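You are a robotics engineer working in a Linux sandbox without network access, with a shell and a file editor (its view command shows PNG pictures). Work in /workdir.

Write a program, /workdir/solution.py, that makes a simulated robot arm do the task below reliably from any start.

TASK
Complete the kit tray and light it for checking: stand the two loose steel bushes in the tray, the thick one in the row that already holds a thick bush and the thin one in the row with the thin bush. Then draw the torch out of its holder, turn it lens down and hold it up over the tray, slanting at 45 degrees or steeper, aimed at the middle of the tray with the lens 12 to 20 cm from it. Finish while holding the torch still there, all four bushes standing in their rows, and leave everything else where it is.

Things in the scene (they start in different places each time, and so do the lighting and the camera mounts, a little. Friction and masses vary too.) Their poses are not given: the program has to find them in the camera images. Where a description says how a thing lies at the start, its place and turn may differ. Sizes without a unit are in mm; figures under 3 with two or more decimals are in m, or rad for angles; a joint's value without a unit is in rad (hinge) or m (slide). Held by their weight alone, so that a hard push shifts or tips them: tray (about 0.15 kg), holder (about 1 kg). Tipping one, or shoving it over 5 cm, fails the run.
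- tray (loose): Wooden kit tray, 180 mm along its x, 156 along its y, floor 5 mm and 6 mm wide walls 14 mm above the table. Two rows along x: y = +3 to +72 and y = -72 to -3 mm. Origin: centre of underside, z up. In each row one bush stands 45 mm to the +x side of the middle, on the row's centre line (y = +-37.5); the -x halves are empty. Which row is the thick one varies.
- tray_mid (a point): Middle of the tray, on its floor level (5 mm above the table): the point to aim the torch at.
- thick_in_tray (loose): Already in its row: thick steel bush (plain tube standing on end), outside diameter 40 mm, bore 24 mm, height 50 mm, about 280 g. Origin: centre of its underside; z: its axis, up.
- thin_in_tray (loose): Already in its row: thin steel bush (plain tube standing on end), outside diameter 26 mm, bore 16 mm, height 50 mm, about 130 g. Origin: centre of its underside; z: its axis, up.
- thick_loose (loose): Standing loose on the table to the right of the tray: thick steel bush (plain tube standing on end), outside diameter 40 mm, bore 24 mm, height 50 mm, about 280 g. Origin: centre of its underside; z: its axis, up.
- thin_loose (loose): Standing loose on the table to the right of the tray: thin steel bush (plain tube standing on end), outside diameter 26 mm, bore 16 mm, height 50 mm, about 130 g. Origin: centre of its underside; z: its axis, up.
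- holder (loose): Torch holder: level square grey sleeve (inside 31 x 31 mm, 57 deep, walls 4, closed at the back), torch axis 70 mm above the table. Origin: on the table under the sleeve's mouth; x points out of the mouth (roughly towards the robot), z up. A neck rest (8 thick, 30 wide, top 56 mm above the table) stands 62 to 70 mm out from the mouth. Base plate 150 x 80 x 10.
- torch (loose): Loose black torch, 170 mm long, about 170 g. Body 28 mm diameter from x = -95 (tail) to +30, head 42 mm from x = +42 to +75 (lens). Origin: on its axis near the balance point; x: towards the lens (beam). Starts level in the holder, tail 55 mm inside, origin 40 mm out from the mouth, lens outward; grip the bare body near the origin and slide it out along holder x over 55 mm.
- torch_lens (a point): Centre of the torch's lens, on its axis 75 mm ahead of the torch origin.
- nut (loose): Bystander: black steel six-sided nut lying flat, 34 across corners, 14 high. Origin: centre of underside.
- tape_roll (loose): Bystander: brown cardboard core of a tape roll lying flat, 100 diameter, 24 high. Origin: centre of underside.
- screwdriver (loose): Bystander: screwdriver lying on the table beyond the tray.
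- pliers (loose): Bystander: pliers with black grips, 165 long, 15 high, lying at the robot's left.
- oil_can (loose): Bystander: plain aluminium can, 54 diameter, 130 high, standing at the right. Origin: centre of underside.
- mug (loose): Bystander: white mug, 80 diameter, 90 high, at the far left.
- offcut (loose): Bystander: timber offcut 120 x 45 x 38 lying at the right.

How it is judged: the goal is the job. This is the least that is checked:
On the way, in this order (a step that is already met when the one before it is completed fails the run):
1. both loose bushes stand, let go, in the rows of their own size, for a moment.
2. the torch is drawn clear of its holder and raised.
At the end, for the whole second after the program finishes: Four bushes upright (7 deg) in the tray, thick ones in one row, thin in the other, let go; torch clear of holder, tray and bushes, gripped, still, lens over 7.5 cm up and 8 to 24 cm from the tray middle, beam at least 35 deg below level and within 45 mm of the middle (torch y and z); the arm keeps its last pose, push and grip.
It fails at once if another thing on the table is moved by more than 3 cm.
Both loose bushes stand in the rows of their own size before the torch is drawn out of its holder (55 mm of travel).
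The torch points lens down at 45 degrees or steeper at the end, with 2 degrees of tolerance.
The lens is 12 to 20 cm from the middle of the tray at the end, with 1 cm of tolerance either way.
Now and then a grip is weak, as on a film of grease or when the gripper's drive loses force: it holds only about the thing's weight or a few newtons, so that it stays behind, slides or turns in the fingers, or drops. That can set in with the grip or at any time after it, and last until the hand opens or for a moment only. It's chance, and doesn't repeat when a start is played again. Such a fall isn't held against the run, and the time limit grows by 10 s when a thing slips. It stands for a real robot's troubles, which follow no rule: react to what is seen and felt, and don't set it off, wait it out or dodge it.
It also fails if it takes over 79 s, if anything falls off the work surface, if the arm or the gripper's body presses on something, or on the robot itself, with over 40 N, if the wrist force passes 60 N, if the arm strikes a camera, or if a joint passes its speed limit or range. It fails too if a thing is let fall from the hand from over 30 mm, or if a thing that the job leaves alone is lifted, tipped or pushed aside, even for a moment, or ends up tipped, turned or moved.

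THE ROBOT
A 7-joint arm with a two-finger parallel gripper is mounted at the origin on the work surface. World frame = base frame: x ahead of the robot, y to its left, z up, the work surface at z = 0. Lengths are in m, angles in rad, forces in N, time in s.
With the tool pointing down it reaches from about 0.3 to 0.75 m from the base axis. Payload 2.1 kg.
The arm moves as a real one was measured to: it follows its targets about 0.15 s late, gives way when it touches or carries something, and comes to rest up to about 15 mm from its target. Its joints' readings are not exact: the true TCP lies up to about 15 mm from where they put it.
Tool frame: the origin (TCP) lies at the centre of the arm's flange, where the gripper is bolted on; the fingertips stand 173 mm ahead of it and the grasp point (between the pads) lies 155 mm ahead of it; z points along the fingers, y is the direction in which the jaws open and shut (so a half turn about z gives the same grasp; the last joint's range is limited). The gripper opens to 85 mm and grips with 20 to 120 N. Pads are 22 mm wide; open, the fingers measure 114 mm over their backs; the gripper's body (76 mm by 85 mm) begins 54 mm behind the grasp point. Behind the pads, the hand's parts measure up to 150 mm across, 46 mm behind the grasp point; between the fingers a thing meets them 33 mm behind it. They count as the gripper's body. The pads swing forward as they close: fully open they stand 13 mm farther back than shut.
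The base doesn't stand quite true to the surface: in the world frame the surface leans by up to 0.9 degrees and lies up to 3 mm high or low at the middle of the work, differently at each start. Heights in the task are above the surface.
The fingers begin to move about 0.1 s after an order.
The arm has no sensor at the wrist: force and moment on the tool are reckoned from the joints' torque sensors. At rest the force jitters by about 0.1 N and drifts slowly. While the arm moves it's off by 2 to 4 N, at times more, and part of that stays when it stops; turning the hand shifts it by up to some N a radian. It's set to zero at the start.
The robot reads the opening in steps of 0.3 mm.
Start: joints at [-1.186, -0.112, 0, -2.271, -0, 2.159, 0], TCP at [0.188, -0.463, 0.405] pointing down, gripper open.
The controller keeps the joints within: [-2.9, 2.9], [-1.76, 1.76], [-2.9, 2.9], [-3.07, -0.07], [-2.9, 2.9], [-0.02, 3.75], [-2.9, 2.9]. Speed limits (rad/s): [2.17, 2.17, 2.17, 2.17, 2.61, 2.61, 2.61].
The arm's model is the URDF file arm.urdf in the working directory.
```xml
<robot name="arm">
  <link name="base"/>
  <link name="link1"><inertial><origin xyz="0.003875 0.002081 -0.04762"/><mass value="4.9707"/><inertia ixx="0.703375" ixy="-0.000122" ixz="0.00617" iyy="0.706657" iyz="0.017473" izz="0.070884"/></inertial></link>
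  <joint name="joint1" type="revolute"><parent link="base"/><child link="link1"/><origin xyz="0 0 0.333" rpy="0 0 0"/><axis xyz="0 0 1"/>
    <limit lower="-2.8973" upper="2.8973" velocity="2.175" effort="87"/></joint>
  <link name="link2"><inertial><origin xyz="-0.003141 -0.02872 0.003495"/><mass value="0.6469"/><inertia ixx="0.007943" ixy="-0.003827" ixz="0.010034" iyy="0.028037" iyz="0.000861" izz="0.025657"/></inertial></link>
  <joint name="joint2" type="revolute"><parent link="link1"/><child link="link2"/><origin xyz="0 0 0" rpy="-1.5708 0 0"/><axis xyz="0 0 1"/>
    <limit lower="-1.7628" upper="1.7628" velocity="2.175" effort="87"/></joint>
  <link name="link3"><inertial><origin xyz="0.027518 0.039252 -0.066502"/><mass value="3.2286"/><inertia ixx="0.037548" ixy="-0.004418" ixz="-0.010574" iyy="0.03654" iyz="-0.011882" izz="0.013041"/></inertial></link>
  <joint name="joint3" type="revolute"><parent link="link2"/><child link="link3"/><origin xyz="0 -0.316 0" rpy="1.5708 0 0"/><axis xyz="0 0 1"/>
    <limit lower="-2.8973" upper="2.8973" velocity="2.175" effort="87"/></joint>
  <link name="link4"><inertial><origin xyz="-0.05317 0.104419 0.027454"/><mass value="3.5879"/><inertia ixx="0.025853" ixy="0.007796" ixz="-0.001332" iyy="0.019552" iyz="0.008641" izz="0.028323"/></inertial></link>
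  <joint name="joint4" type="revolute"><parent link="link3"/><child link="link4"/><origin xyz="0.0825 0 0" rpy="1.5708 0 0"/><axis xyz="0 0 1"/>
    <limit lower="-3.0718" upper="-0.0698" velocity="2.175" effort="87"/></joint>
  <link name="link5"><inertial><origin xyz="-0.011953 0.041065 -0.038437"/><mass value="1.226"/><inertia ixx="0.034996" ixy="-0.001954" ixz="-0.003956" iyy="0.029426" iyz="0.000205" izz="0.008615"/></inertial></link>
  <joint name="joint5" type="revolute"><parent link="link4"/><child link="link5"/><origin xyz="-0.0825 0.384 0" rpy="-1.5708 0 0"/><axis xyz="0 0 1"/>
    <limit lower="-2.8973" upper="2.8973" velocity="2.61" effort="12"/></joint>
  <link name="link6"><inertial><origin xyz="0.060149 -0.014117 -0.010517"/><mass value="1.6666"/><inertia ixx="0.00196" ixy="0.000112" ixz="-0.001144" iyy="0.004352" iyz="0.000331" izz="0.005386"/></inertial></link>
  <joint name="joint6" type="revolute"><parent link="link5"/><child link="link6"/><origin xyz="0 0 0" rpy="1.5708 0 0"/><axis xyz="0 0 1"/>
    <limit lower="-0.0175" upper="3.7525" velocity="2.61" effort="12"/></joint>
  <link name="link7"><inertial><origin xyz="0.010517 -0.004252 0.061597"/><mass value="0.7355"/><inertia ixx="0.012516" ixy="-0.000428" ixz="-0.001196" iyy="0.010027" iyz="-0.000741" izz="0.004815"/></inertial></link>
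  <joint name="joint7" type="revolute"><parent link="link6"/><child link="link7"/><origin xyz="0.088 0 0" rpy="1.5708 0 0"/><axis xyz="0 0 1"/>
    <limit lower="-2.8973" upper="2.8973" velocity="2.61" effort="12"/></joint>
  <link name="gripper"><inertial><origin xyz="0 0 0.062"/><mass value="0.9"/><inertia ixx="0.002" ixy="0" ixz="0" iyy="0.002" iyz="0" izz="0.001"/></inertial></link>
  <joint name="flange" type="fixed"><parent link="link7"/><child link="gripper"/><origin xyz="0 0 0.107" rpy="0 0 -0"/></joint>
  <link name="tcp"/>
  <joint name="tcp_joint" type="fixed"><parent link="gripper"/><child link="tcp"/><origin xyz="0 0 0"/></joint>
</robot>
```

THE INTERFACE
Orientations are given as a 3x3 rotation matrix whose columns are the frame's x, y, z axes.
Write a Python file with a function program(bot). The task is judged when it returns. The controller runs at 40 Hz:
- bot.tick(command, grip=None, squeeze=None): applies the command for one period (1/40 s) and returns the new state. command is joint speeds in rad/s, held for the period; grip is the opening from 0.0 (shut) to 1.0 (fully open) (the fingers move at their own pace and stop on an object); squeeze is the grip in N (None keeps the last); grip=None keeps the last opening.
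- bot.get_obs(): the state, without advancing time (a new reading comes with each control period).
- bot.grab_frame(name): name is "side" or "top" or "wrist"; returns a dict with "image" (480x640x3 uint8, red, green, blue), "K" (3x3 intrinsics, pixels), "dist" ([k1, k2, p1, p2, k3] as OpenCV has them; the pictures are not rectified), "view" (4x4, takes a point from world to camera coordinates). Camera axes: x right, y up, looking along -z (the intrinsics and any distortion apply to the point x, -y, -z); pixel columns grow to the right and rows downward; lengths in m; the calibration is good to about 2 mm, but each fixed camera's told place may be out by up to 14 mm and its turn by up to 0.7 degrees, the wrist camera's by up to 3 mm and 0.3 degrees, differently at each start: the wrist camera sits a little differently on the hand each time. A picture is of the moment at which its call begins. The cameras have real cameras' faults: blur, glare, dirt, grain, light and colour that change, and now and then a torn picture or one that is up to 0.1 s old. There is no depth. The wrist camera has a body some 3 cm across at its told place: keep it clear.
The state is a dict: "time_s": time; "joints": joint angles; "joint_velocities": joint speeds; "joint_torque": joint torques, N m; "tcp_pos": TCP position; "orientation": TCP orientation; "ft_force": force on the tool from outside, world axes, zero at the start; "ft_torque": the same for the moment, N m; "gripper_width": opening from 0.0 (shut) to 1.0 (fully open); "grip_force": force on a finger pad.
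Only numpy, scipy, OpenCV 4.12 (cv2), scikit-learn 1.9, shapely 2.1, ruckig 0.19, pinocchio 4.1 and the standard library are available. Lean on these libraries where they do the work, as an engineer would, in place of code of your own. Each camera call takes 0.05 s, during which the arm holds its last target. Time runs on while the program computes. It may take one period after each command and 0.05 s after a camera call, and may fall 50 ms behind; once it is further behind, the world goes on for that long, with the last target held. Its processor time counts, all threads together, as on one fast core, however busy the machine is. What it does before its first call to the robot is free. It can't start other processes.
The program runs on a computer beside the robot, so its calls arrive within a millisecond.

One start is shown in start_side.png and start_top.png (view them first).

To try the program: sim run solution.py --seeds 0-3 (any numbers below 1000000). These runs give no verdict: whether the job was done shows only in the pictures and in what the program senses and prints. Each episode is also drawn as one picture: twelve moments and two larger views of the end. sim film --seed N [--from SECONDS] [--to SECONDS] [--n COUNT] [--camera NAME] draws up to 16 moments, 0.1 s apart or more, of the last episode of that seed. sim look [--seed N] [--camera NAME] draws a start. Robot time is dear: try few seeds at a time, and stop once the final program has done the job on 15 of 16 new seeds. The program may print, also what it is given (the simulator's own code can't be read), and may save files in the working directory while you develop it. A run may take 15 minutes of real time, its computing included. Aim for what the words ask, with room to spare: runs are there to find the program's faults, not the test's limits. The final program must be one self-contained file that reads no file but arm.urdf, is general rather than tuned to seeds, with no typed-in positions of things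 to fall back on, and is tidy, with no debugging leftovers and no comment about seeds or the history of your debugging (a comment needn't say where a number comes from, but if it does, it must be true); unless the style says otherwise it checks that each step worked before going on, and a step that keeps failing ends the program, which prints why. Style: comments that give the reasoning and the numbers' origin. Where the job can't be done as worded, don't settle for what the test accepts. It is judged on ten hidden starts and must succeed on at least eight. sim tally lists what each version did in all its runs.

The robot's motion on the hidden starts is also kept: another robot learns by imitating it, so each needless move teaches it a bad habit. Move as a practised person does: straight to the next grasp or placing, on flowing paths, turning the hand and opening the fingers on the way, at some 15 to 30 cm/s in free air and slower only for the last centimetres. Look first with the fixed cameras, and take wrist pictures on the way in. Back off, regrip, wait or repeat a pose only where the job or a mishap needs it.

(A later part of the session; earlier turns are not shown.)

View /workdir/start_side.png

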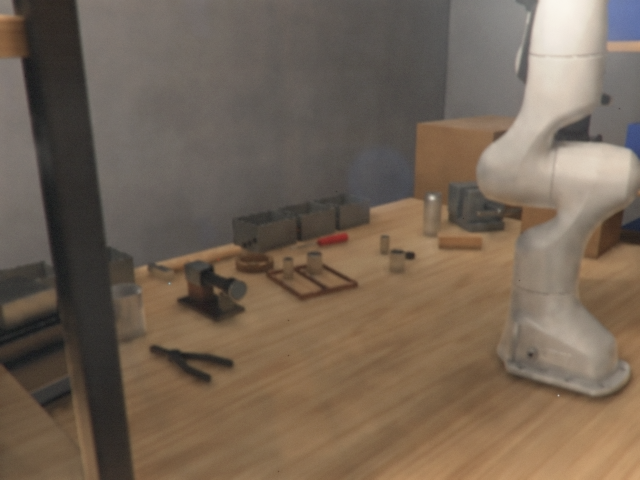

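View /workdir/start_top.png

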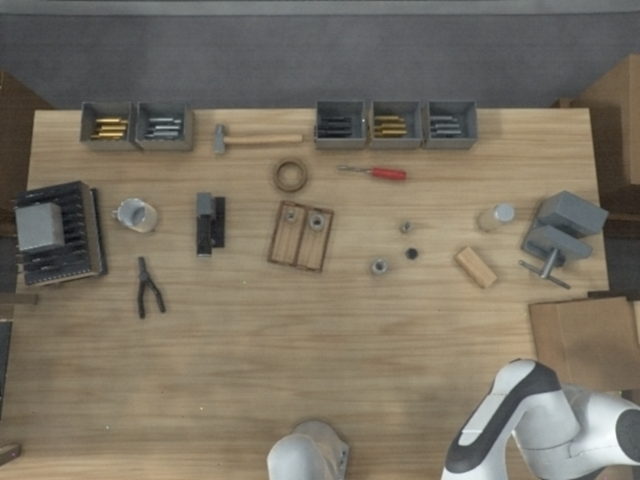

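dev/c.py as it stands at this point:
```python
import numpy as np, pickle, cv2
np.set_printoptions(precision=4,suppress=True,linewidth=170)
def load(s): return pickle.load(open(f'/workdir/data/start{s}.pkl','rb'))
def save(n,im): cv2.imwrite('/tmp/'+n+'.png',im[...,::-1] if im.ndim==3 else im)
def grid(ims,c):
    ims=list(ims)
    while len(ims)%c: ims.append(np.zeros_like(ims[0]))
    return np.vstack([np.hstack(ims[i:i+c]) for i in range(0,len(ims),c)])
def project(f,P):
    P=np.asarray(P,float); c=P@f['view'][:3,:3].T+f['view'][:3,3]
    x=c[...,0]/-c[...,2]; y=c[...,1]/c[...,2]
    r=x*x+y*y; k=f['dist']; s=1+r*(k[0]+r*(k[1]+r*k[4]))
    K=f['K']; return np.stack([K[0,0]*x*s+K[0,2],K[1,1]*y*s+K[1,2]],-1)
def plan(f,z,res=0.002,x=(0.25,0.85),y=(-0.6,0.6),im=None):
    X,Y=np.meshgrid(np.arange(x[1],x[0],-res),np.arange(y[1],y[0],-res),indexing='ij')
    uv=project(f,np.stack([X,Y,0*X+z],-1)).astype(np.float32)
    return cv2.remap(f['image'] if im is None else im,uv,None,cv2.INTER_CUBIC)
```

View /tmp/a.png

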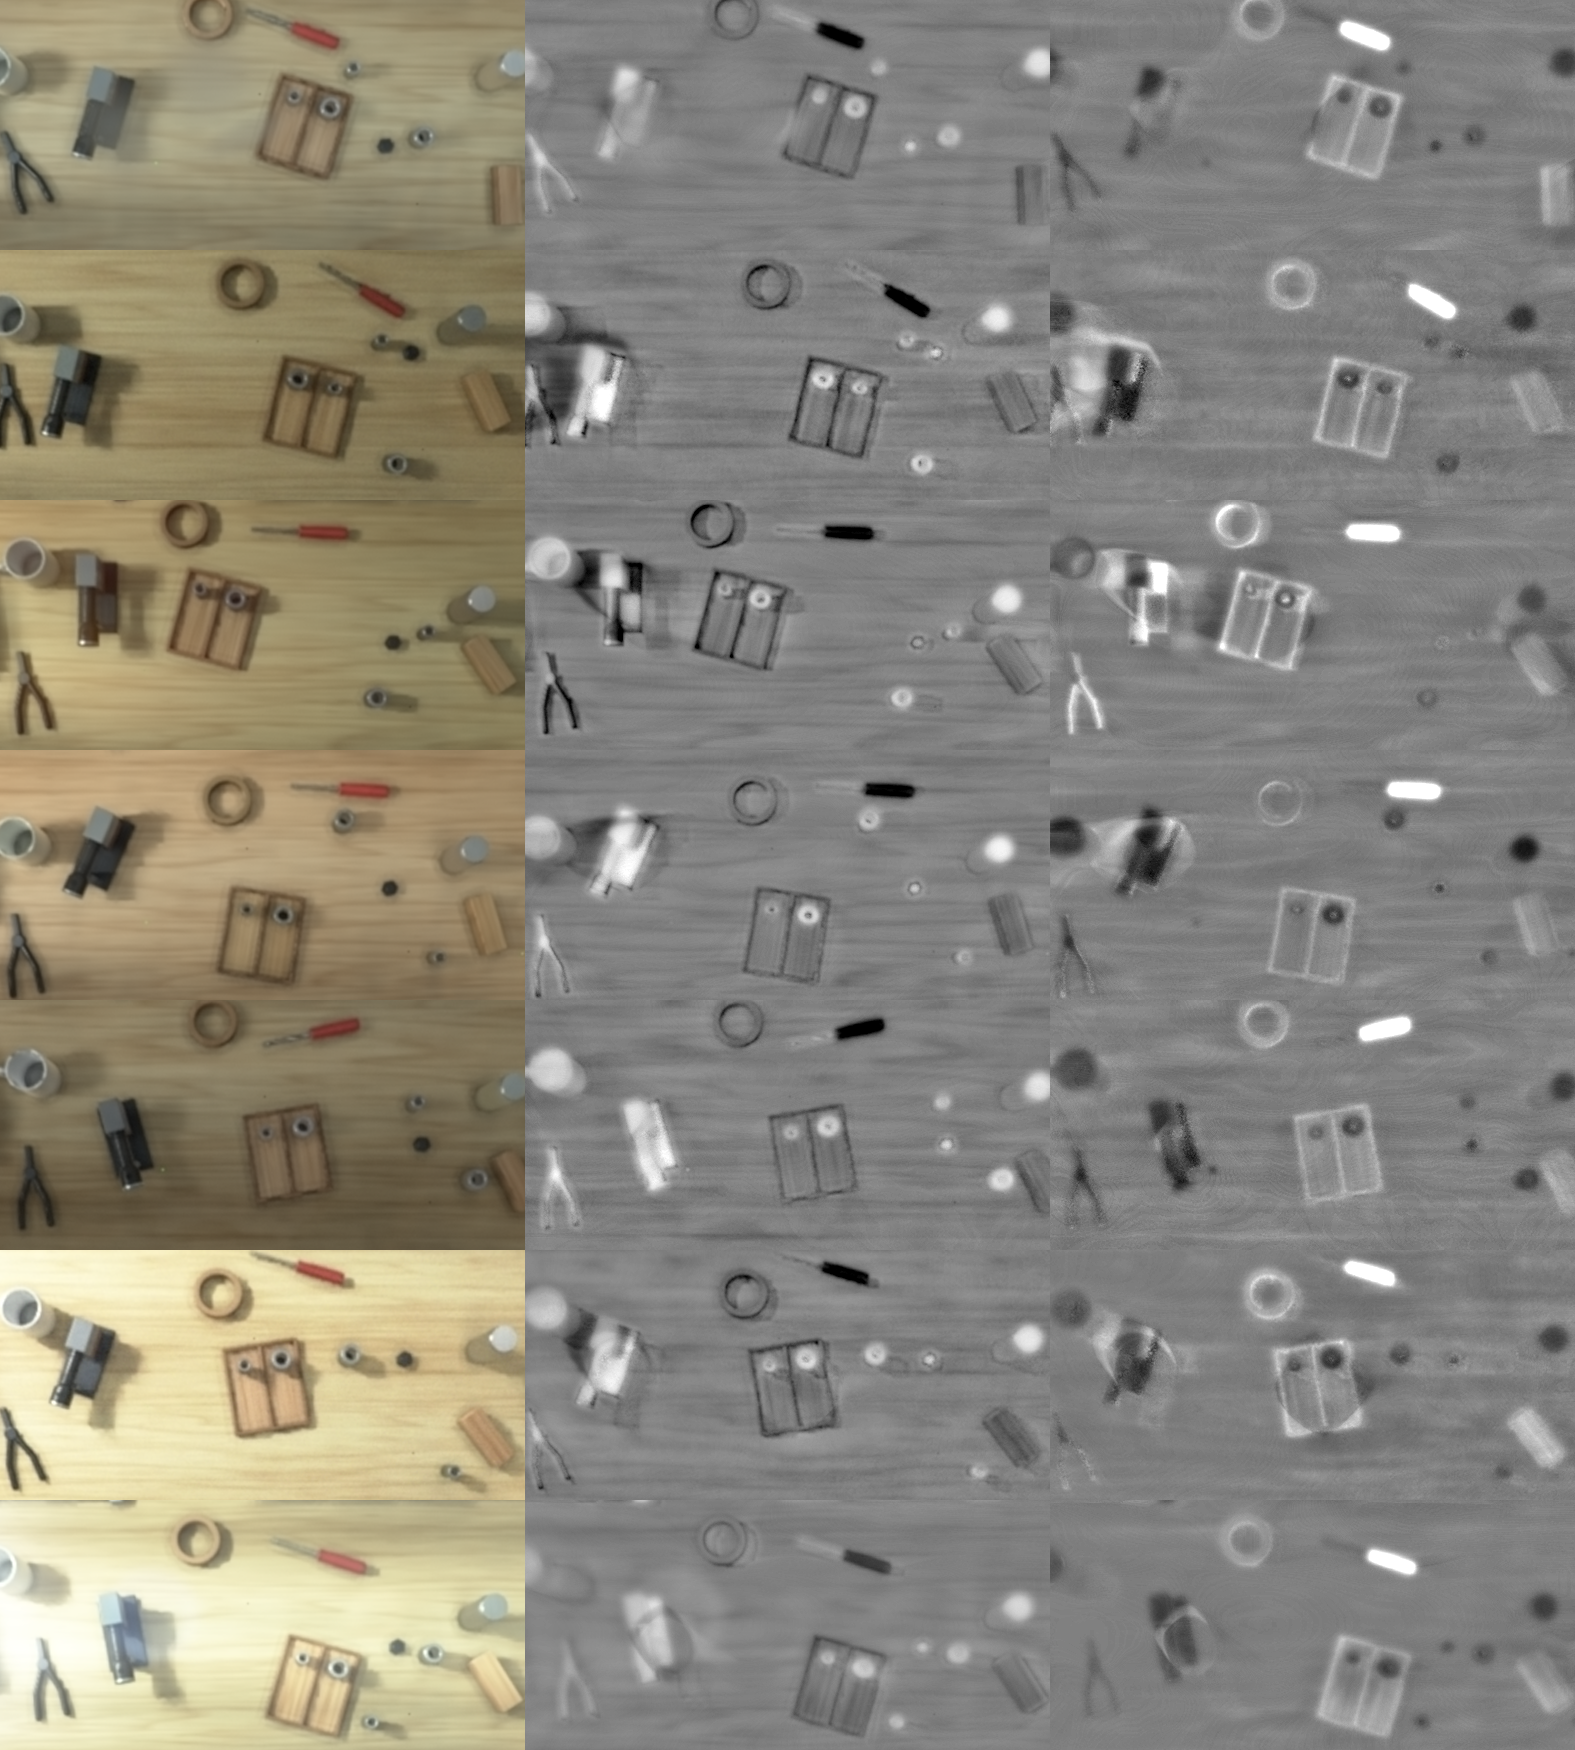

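```bash
cd /workdir; cat > dev/probe1.py <<'E'
import numpy as np, pickle, time, os, pinocchio as pin, cv2
from scipy.spatial.transform import Rotation as Rot
M=pin.buildModelFromUrdf('arm.urdf'); D=M.createData(); F=M.getFrameId('tcp')
def fk(q):
    pin.framesForwardKinematics(M,D,q); T=D.oMf[F]; return T.translation+0.155*T.rotation[:,2],T.rotation.copy()
def ik(q,p,R):
    q=q.copy()
    for i in range(6):
        p0,R0=fk(q); J=pin.computeFrameJacobian(M,D,q,F,pin.LOCAL_WORLD_ALIGNED).copy()
        J[:3]-=pin.skew(0.155*R0[:,2])@J[3:]
        e=np.r_[p-p0,pin.log3(R@R0.T)]
        Ji=np.linalg.pinv(J); n=np.zeros(7); n[2]=-0.05*q[2]
        q+=Ji@e+(np.eye(7)-Ji@J)@n
    return q
def down(a): return np.array([[np.cos(a),np.sin(a),0],[np.sin(a),-np.cos(a),0],[0,0,-1]])
def program(bot):
    o=bot.get_obs(); qt=o['joints'].copy(); log=[]; fr=[]
    def tick(q,**k):
        nonlocal qt
        o=bot.tick((q-qt)*40,**k); qt=q; log.append((qt.copy(),o))
    def move(p,R,T,hold=0.8,shots=()):
        p0,R0=fk(qt); w=pin.log3(R@R0.T); n=int(T*40)
        for i in range(1,n+1):
            s=i/n; s=s**3*(10-15*s+6*s*s)
            tick(ik(qt,p0+s*(np.array(p)-p0),pin.exp3(s*w)@R0))
            if i in shots: shot()
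        for i in range(int(hold*40)): tick(qt)
        if hold: shot()
    def shot():
        o=bot.get_obs(); fr.append((o,bot.grab_frame('wrist'),bot.get_obs()))
    shot()
    move([0.528,-0.344,0.16],down(-0.5),1.6,shots=(30,40,50))
    move([0.528,-0.344,0.09],down(-0.5),0.8)
    move([0.50,-0.11,0.11],down(-0.2),1.4,shots=(20,30,40))
    move([0.664,-0.204,0.11],down(-0.3),1.4)
    move([0.56,0.305,0.20],down(-0.25),2.6,shots=(50,65,80))
    move([0.56,0.305,0.13],down(-0.25),0.8)
    for i in range(40): tick(qt,grip=0.35)
    shot()
    for i in range(40): tick(qt,grip=0.0)
    shot()
    move([0.56,0.305,0.14],down(-0.25),0.5)
    move([0.55,0.305,0.14],down(-0.25),0.5)
    move([0.55,0.30,0.14],down(-0.25),0.5)
    pickle.dump((log,fr),open('/workdir/data/probe1.pkl','wb'))
    t=time.process_time(); a=np.random.rand(300,300); a@a; print(time.process_time()-t, cv2.getNumThreads(), os.environ.get('OMP_NUM_THREADS'), os.environ.get('OPENBLAS_NUM_THREADS'))
E
sim run dev/probe1.py --seeds 0; cd dev; python3 - <<'E'
from c import *
import os; os.chdir('..')
from probe1 import *
log,fr=pickle.load(open('data/probe1.pkl','rb'))
save('a',grid([f[1]['image'] for f in fr[1:10]],3))
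save('b',grid([f[1]['image'] for f in fr[10:19]],3))
for i in range(0,len(log),6):
    qt,o=log[i]
    print('%.2f'%o['time_s'],fk(qt)[0],((fk(o['joints'])[0]-fk(qt)[0])*1000).round(1),((o['joints']-qt)*1000).round(1),o['ft_force'].round(1),round(o['gripper_width'],3))
E
```

View /tmp/a.png

View /tmp/b.png

```text
seed 0: ran (21.65 s)
  peaks (forces smoothed over 0.04 s; joint_speed as a share of its limit): {'wrist_N': 3.0, 'joint_speed': 0.45}
  printed:
    0.0 1 1 1
seed 0 drawn, picture: /workdir/pics/film_14_0.png
1 run
Traceback (most recent call last):
  File "<stdin>", line 3, in <module>
ModuleNotFoundError: No module named 'probe1'
```

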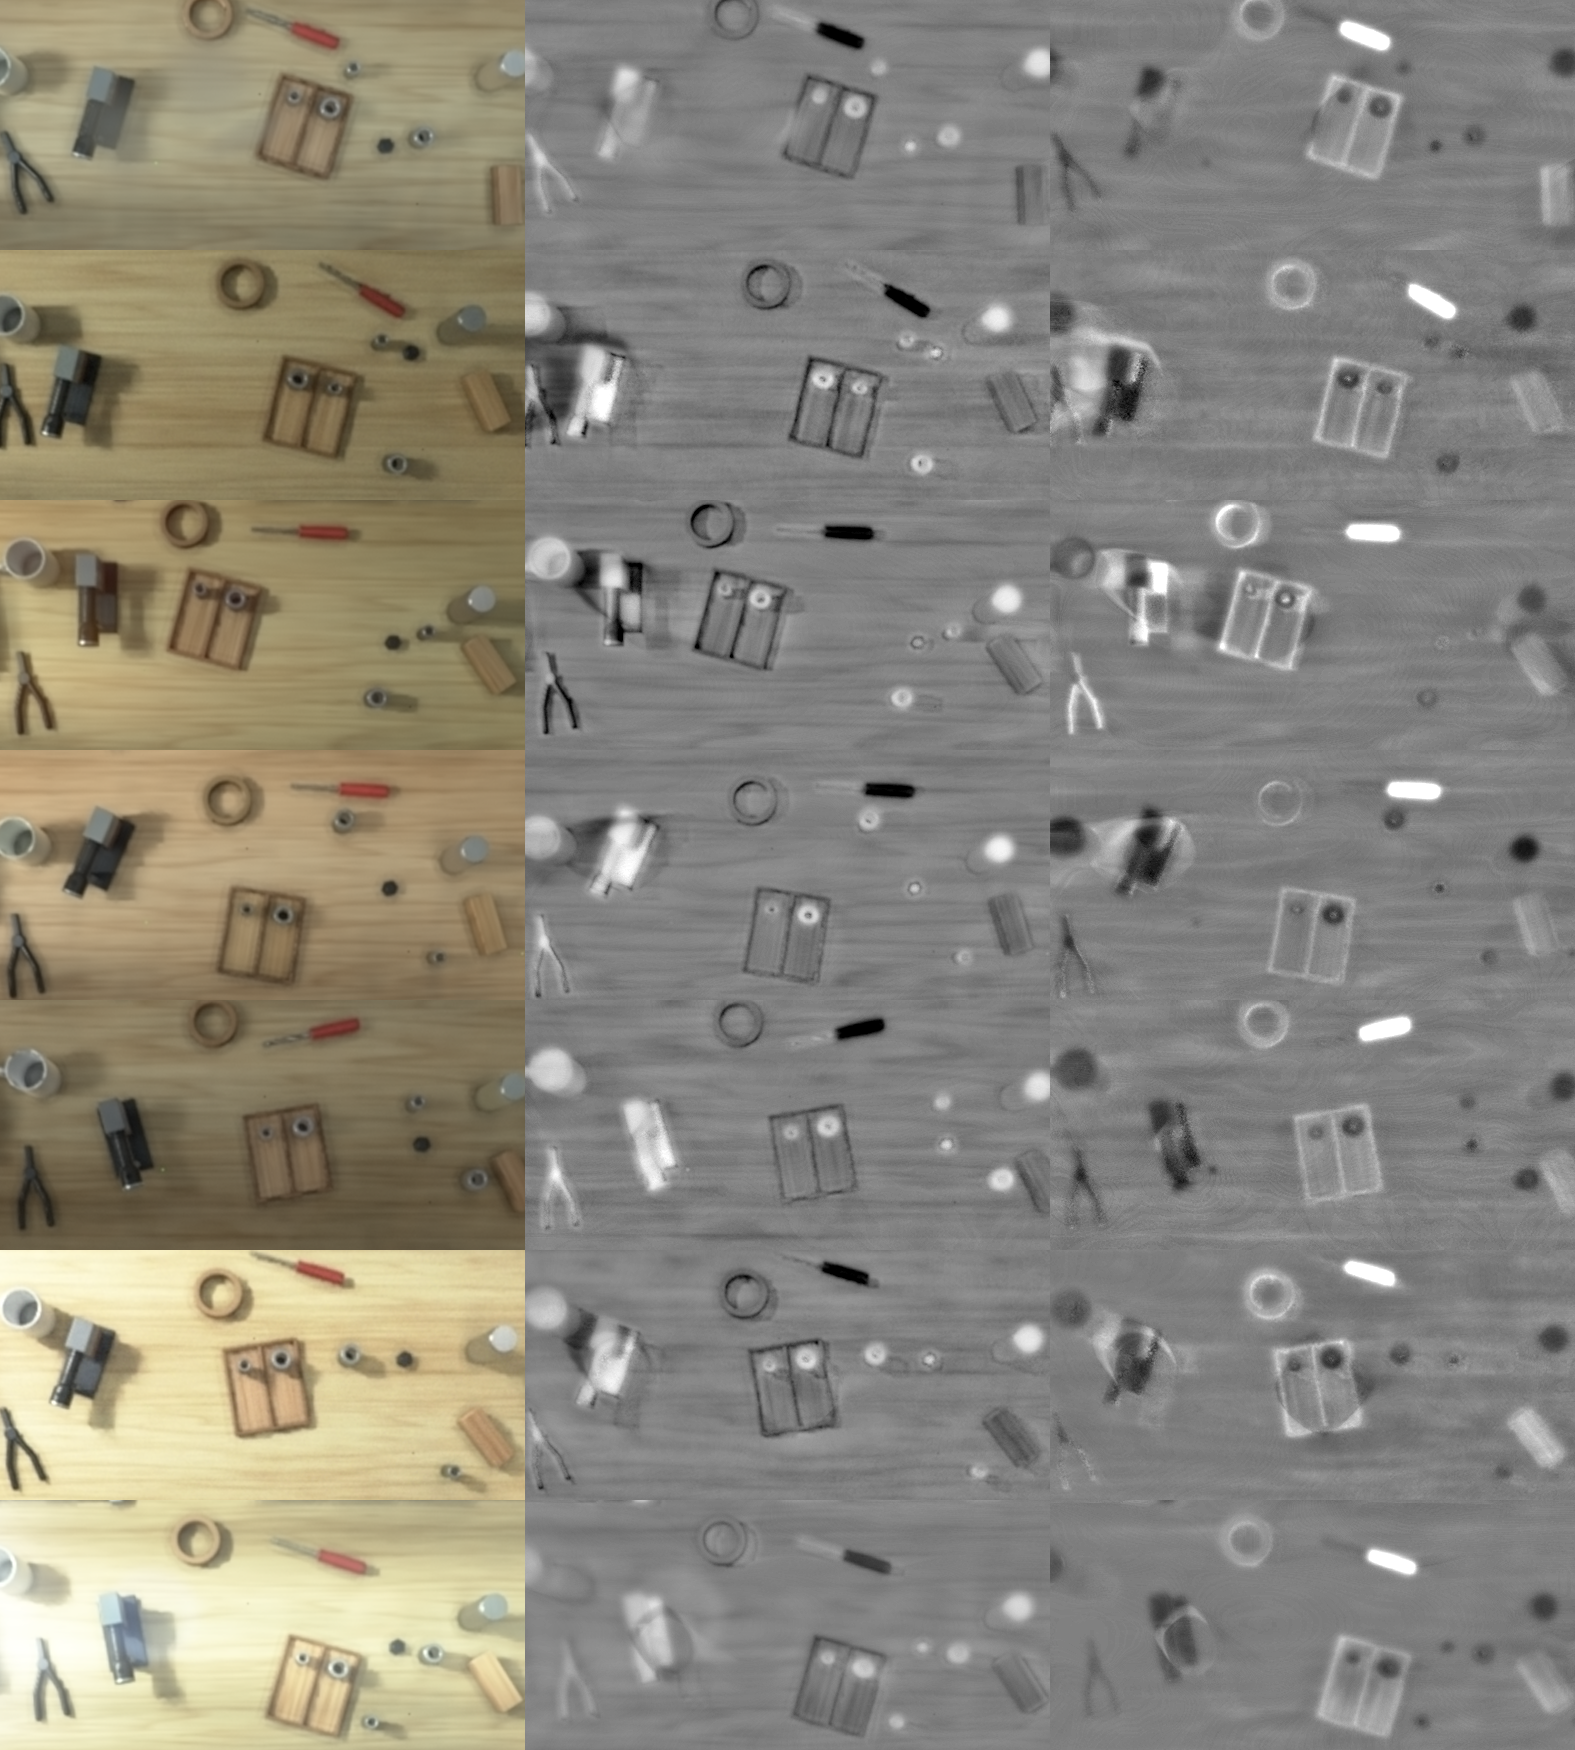

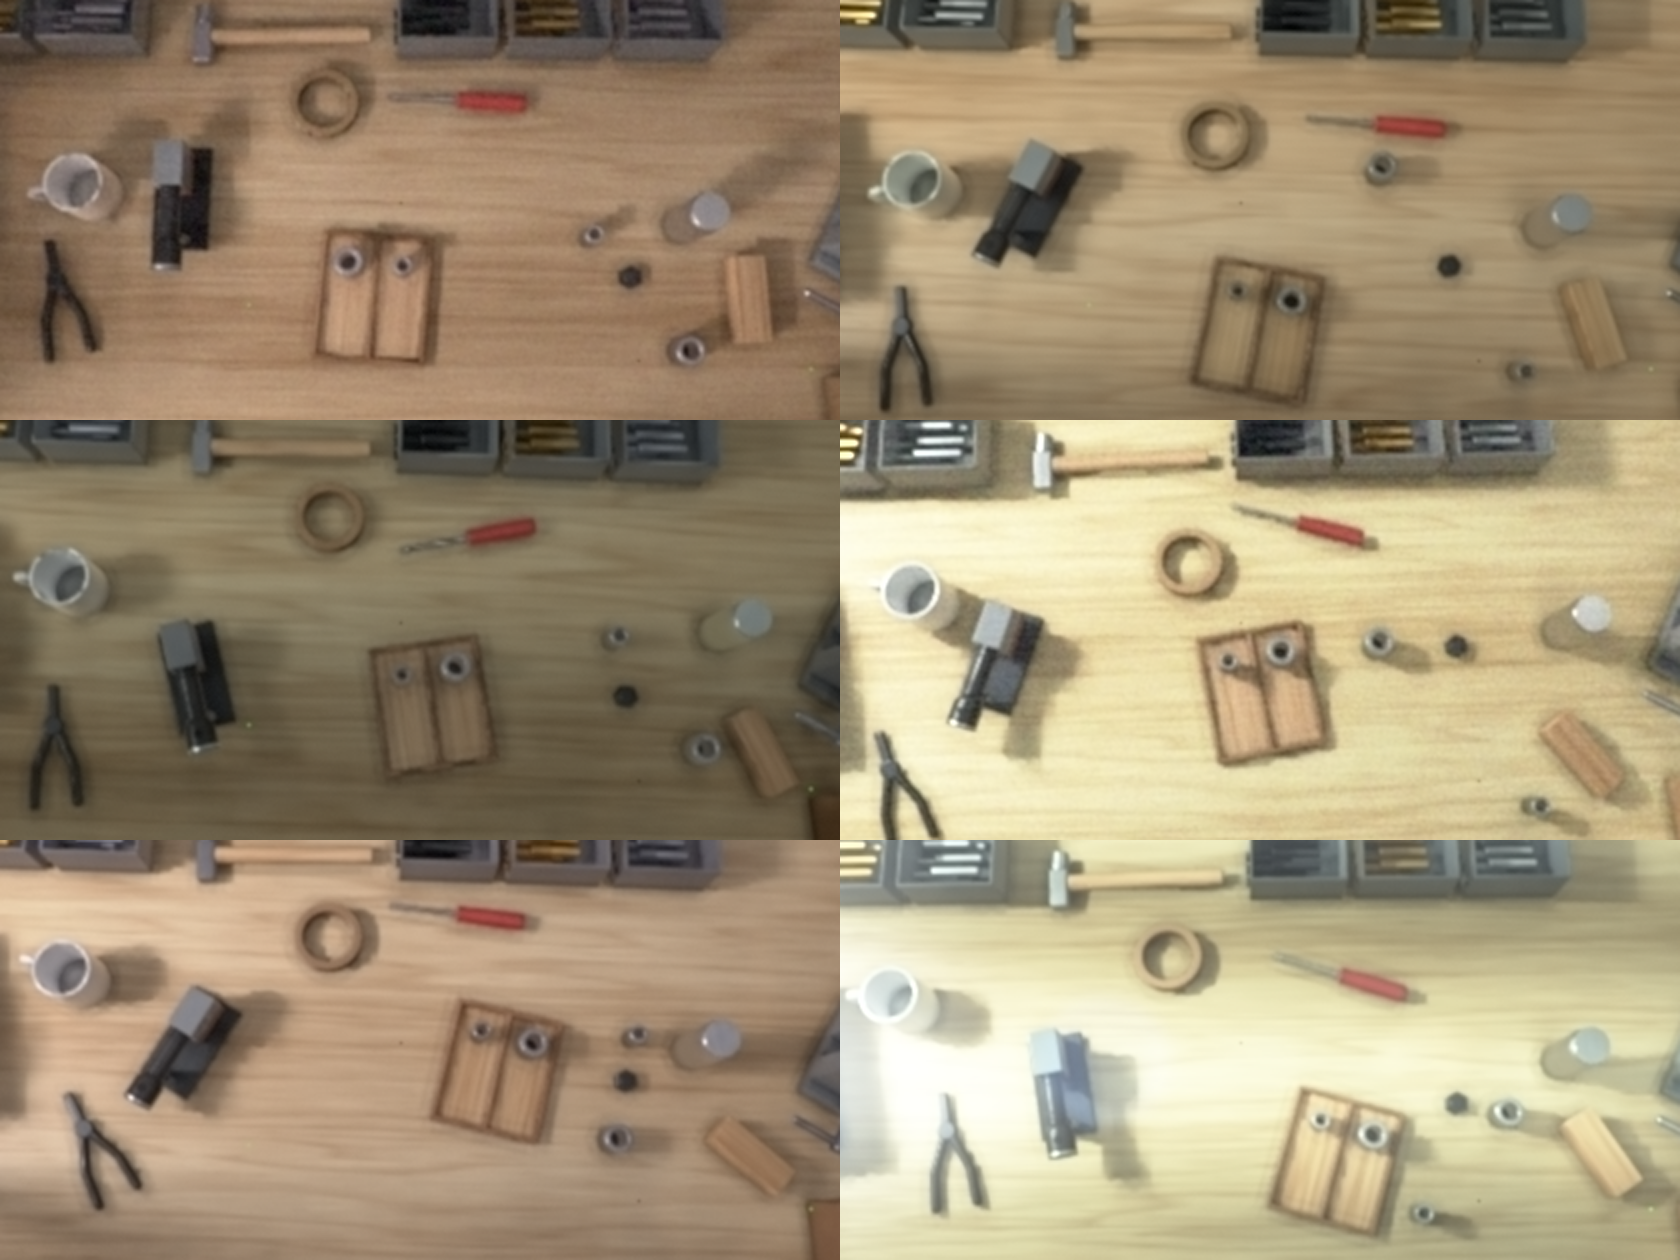

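```bash
cd /workdir; PYTHONPATH=dev python3 - <<'E'
from c import *
from probe1 import *
log,fr=pickle.load(open('data/probe1.pkl','rb'))
save('a',grid([f[1]['image'] for f in fr[1:10]],3))
save('b',grid([f[1]['image'] for f in fr[10:19]],3))
for i in range(0,len(log),6):
    qt,o=log[i]
    print('%.2f'%o['time_s'],fk(qt)[0],((fk(o['joints'])[0]-fk(qt)[0])*1000).round(1),((o['joints']-qt)*1000).round(1),o['ft_force'].round(1),round(o['gripper_width'],3))
E
```

View /tmp/a.png

View /tmp/b.png

```text
Traceback (most recent call last):
  File "<stdin>", line 1, in <module>
  File "/workdir/dev/c.py", line 1, in <module>
    import numpy as np, pickle, cv2
ModuleNotFoundError: No module named 'cv2'
```

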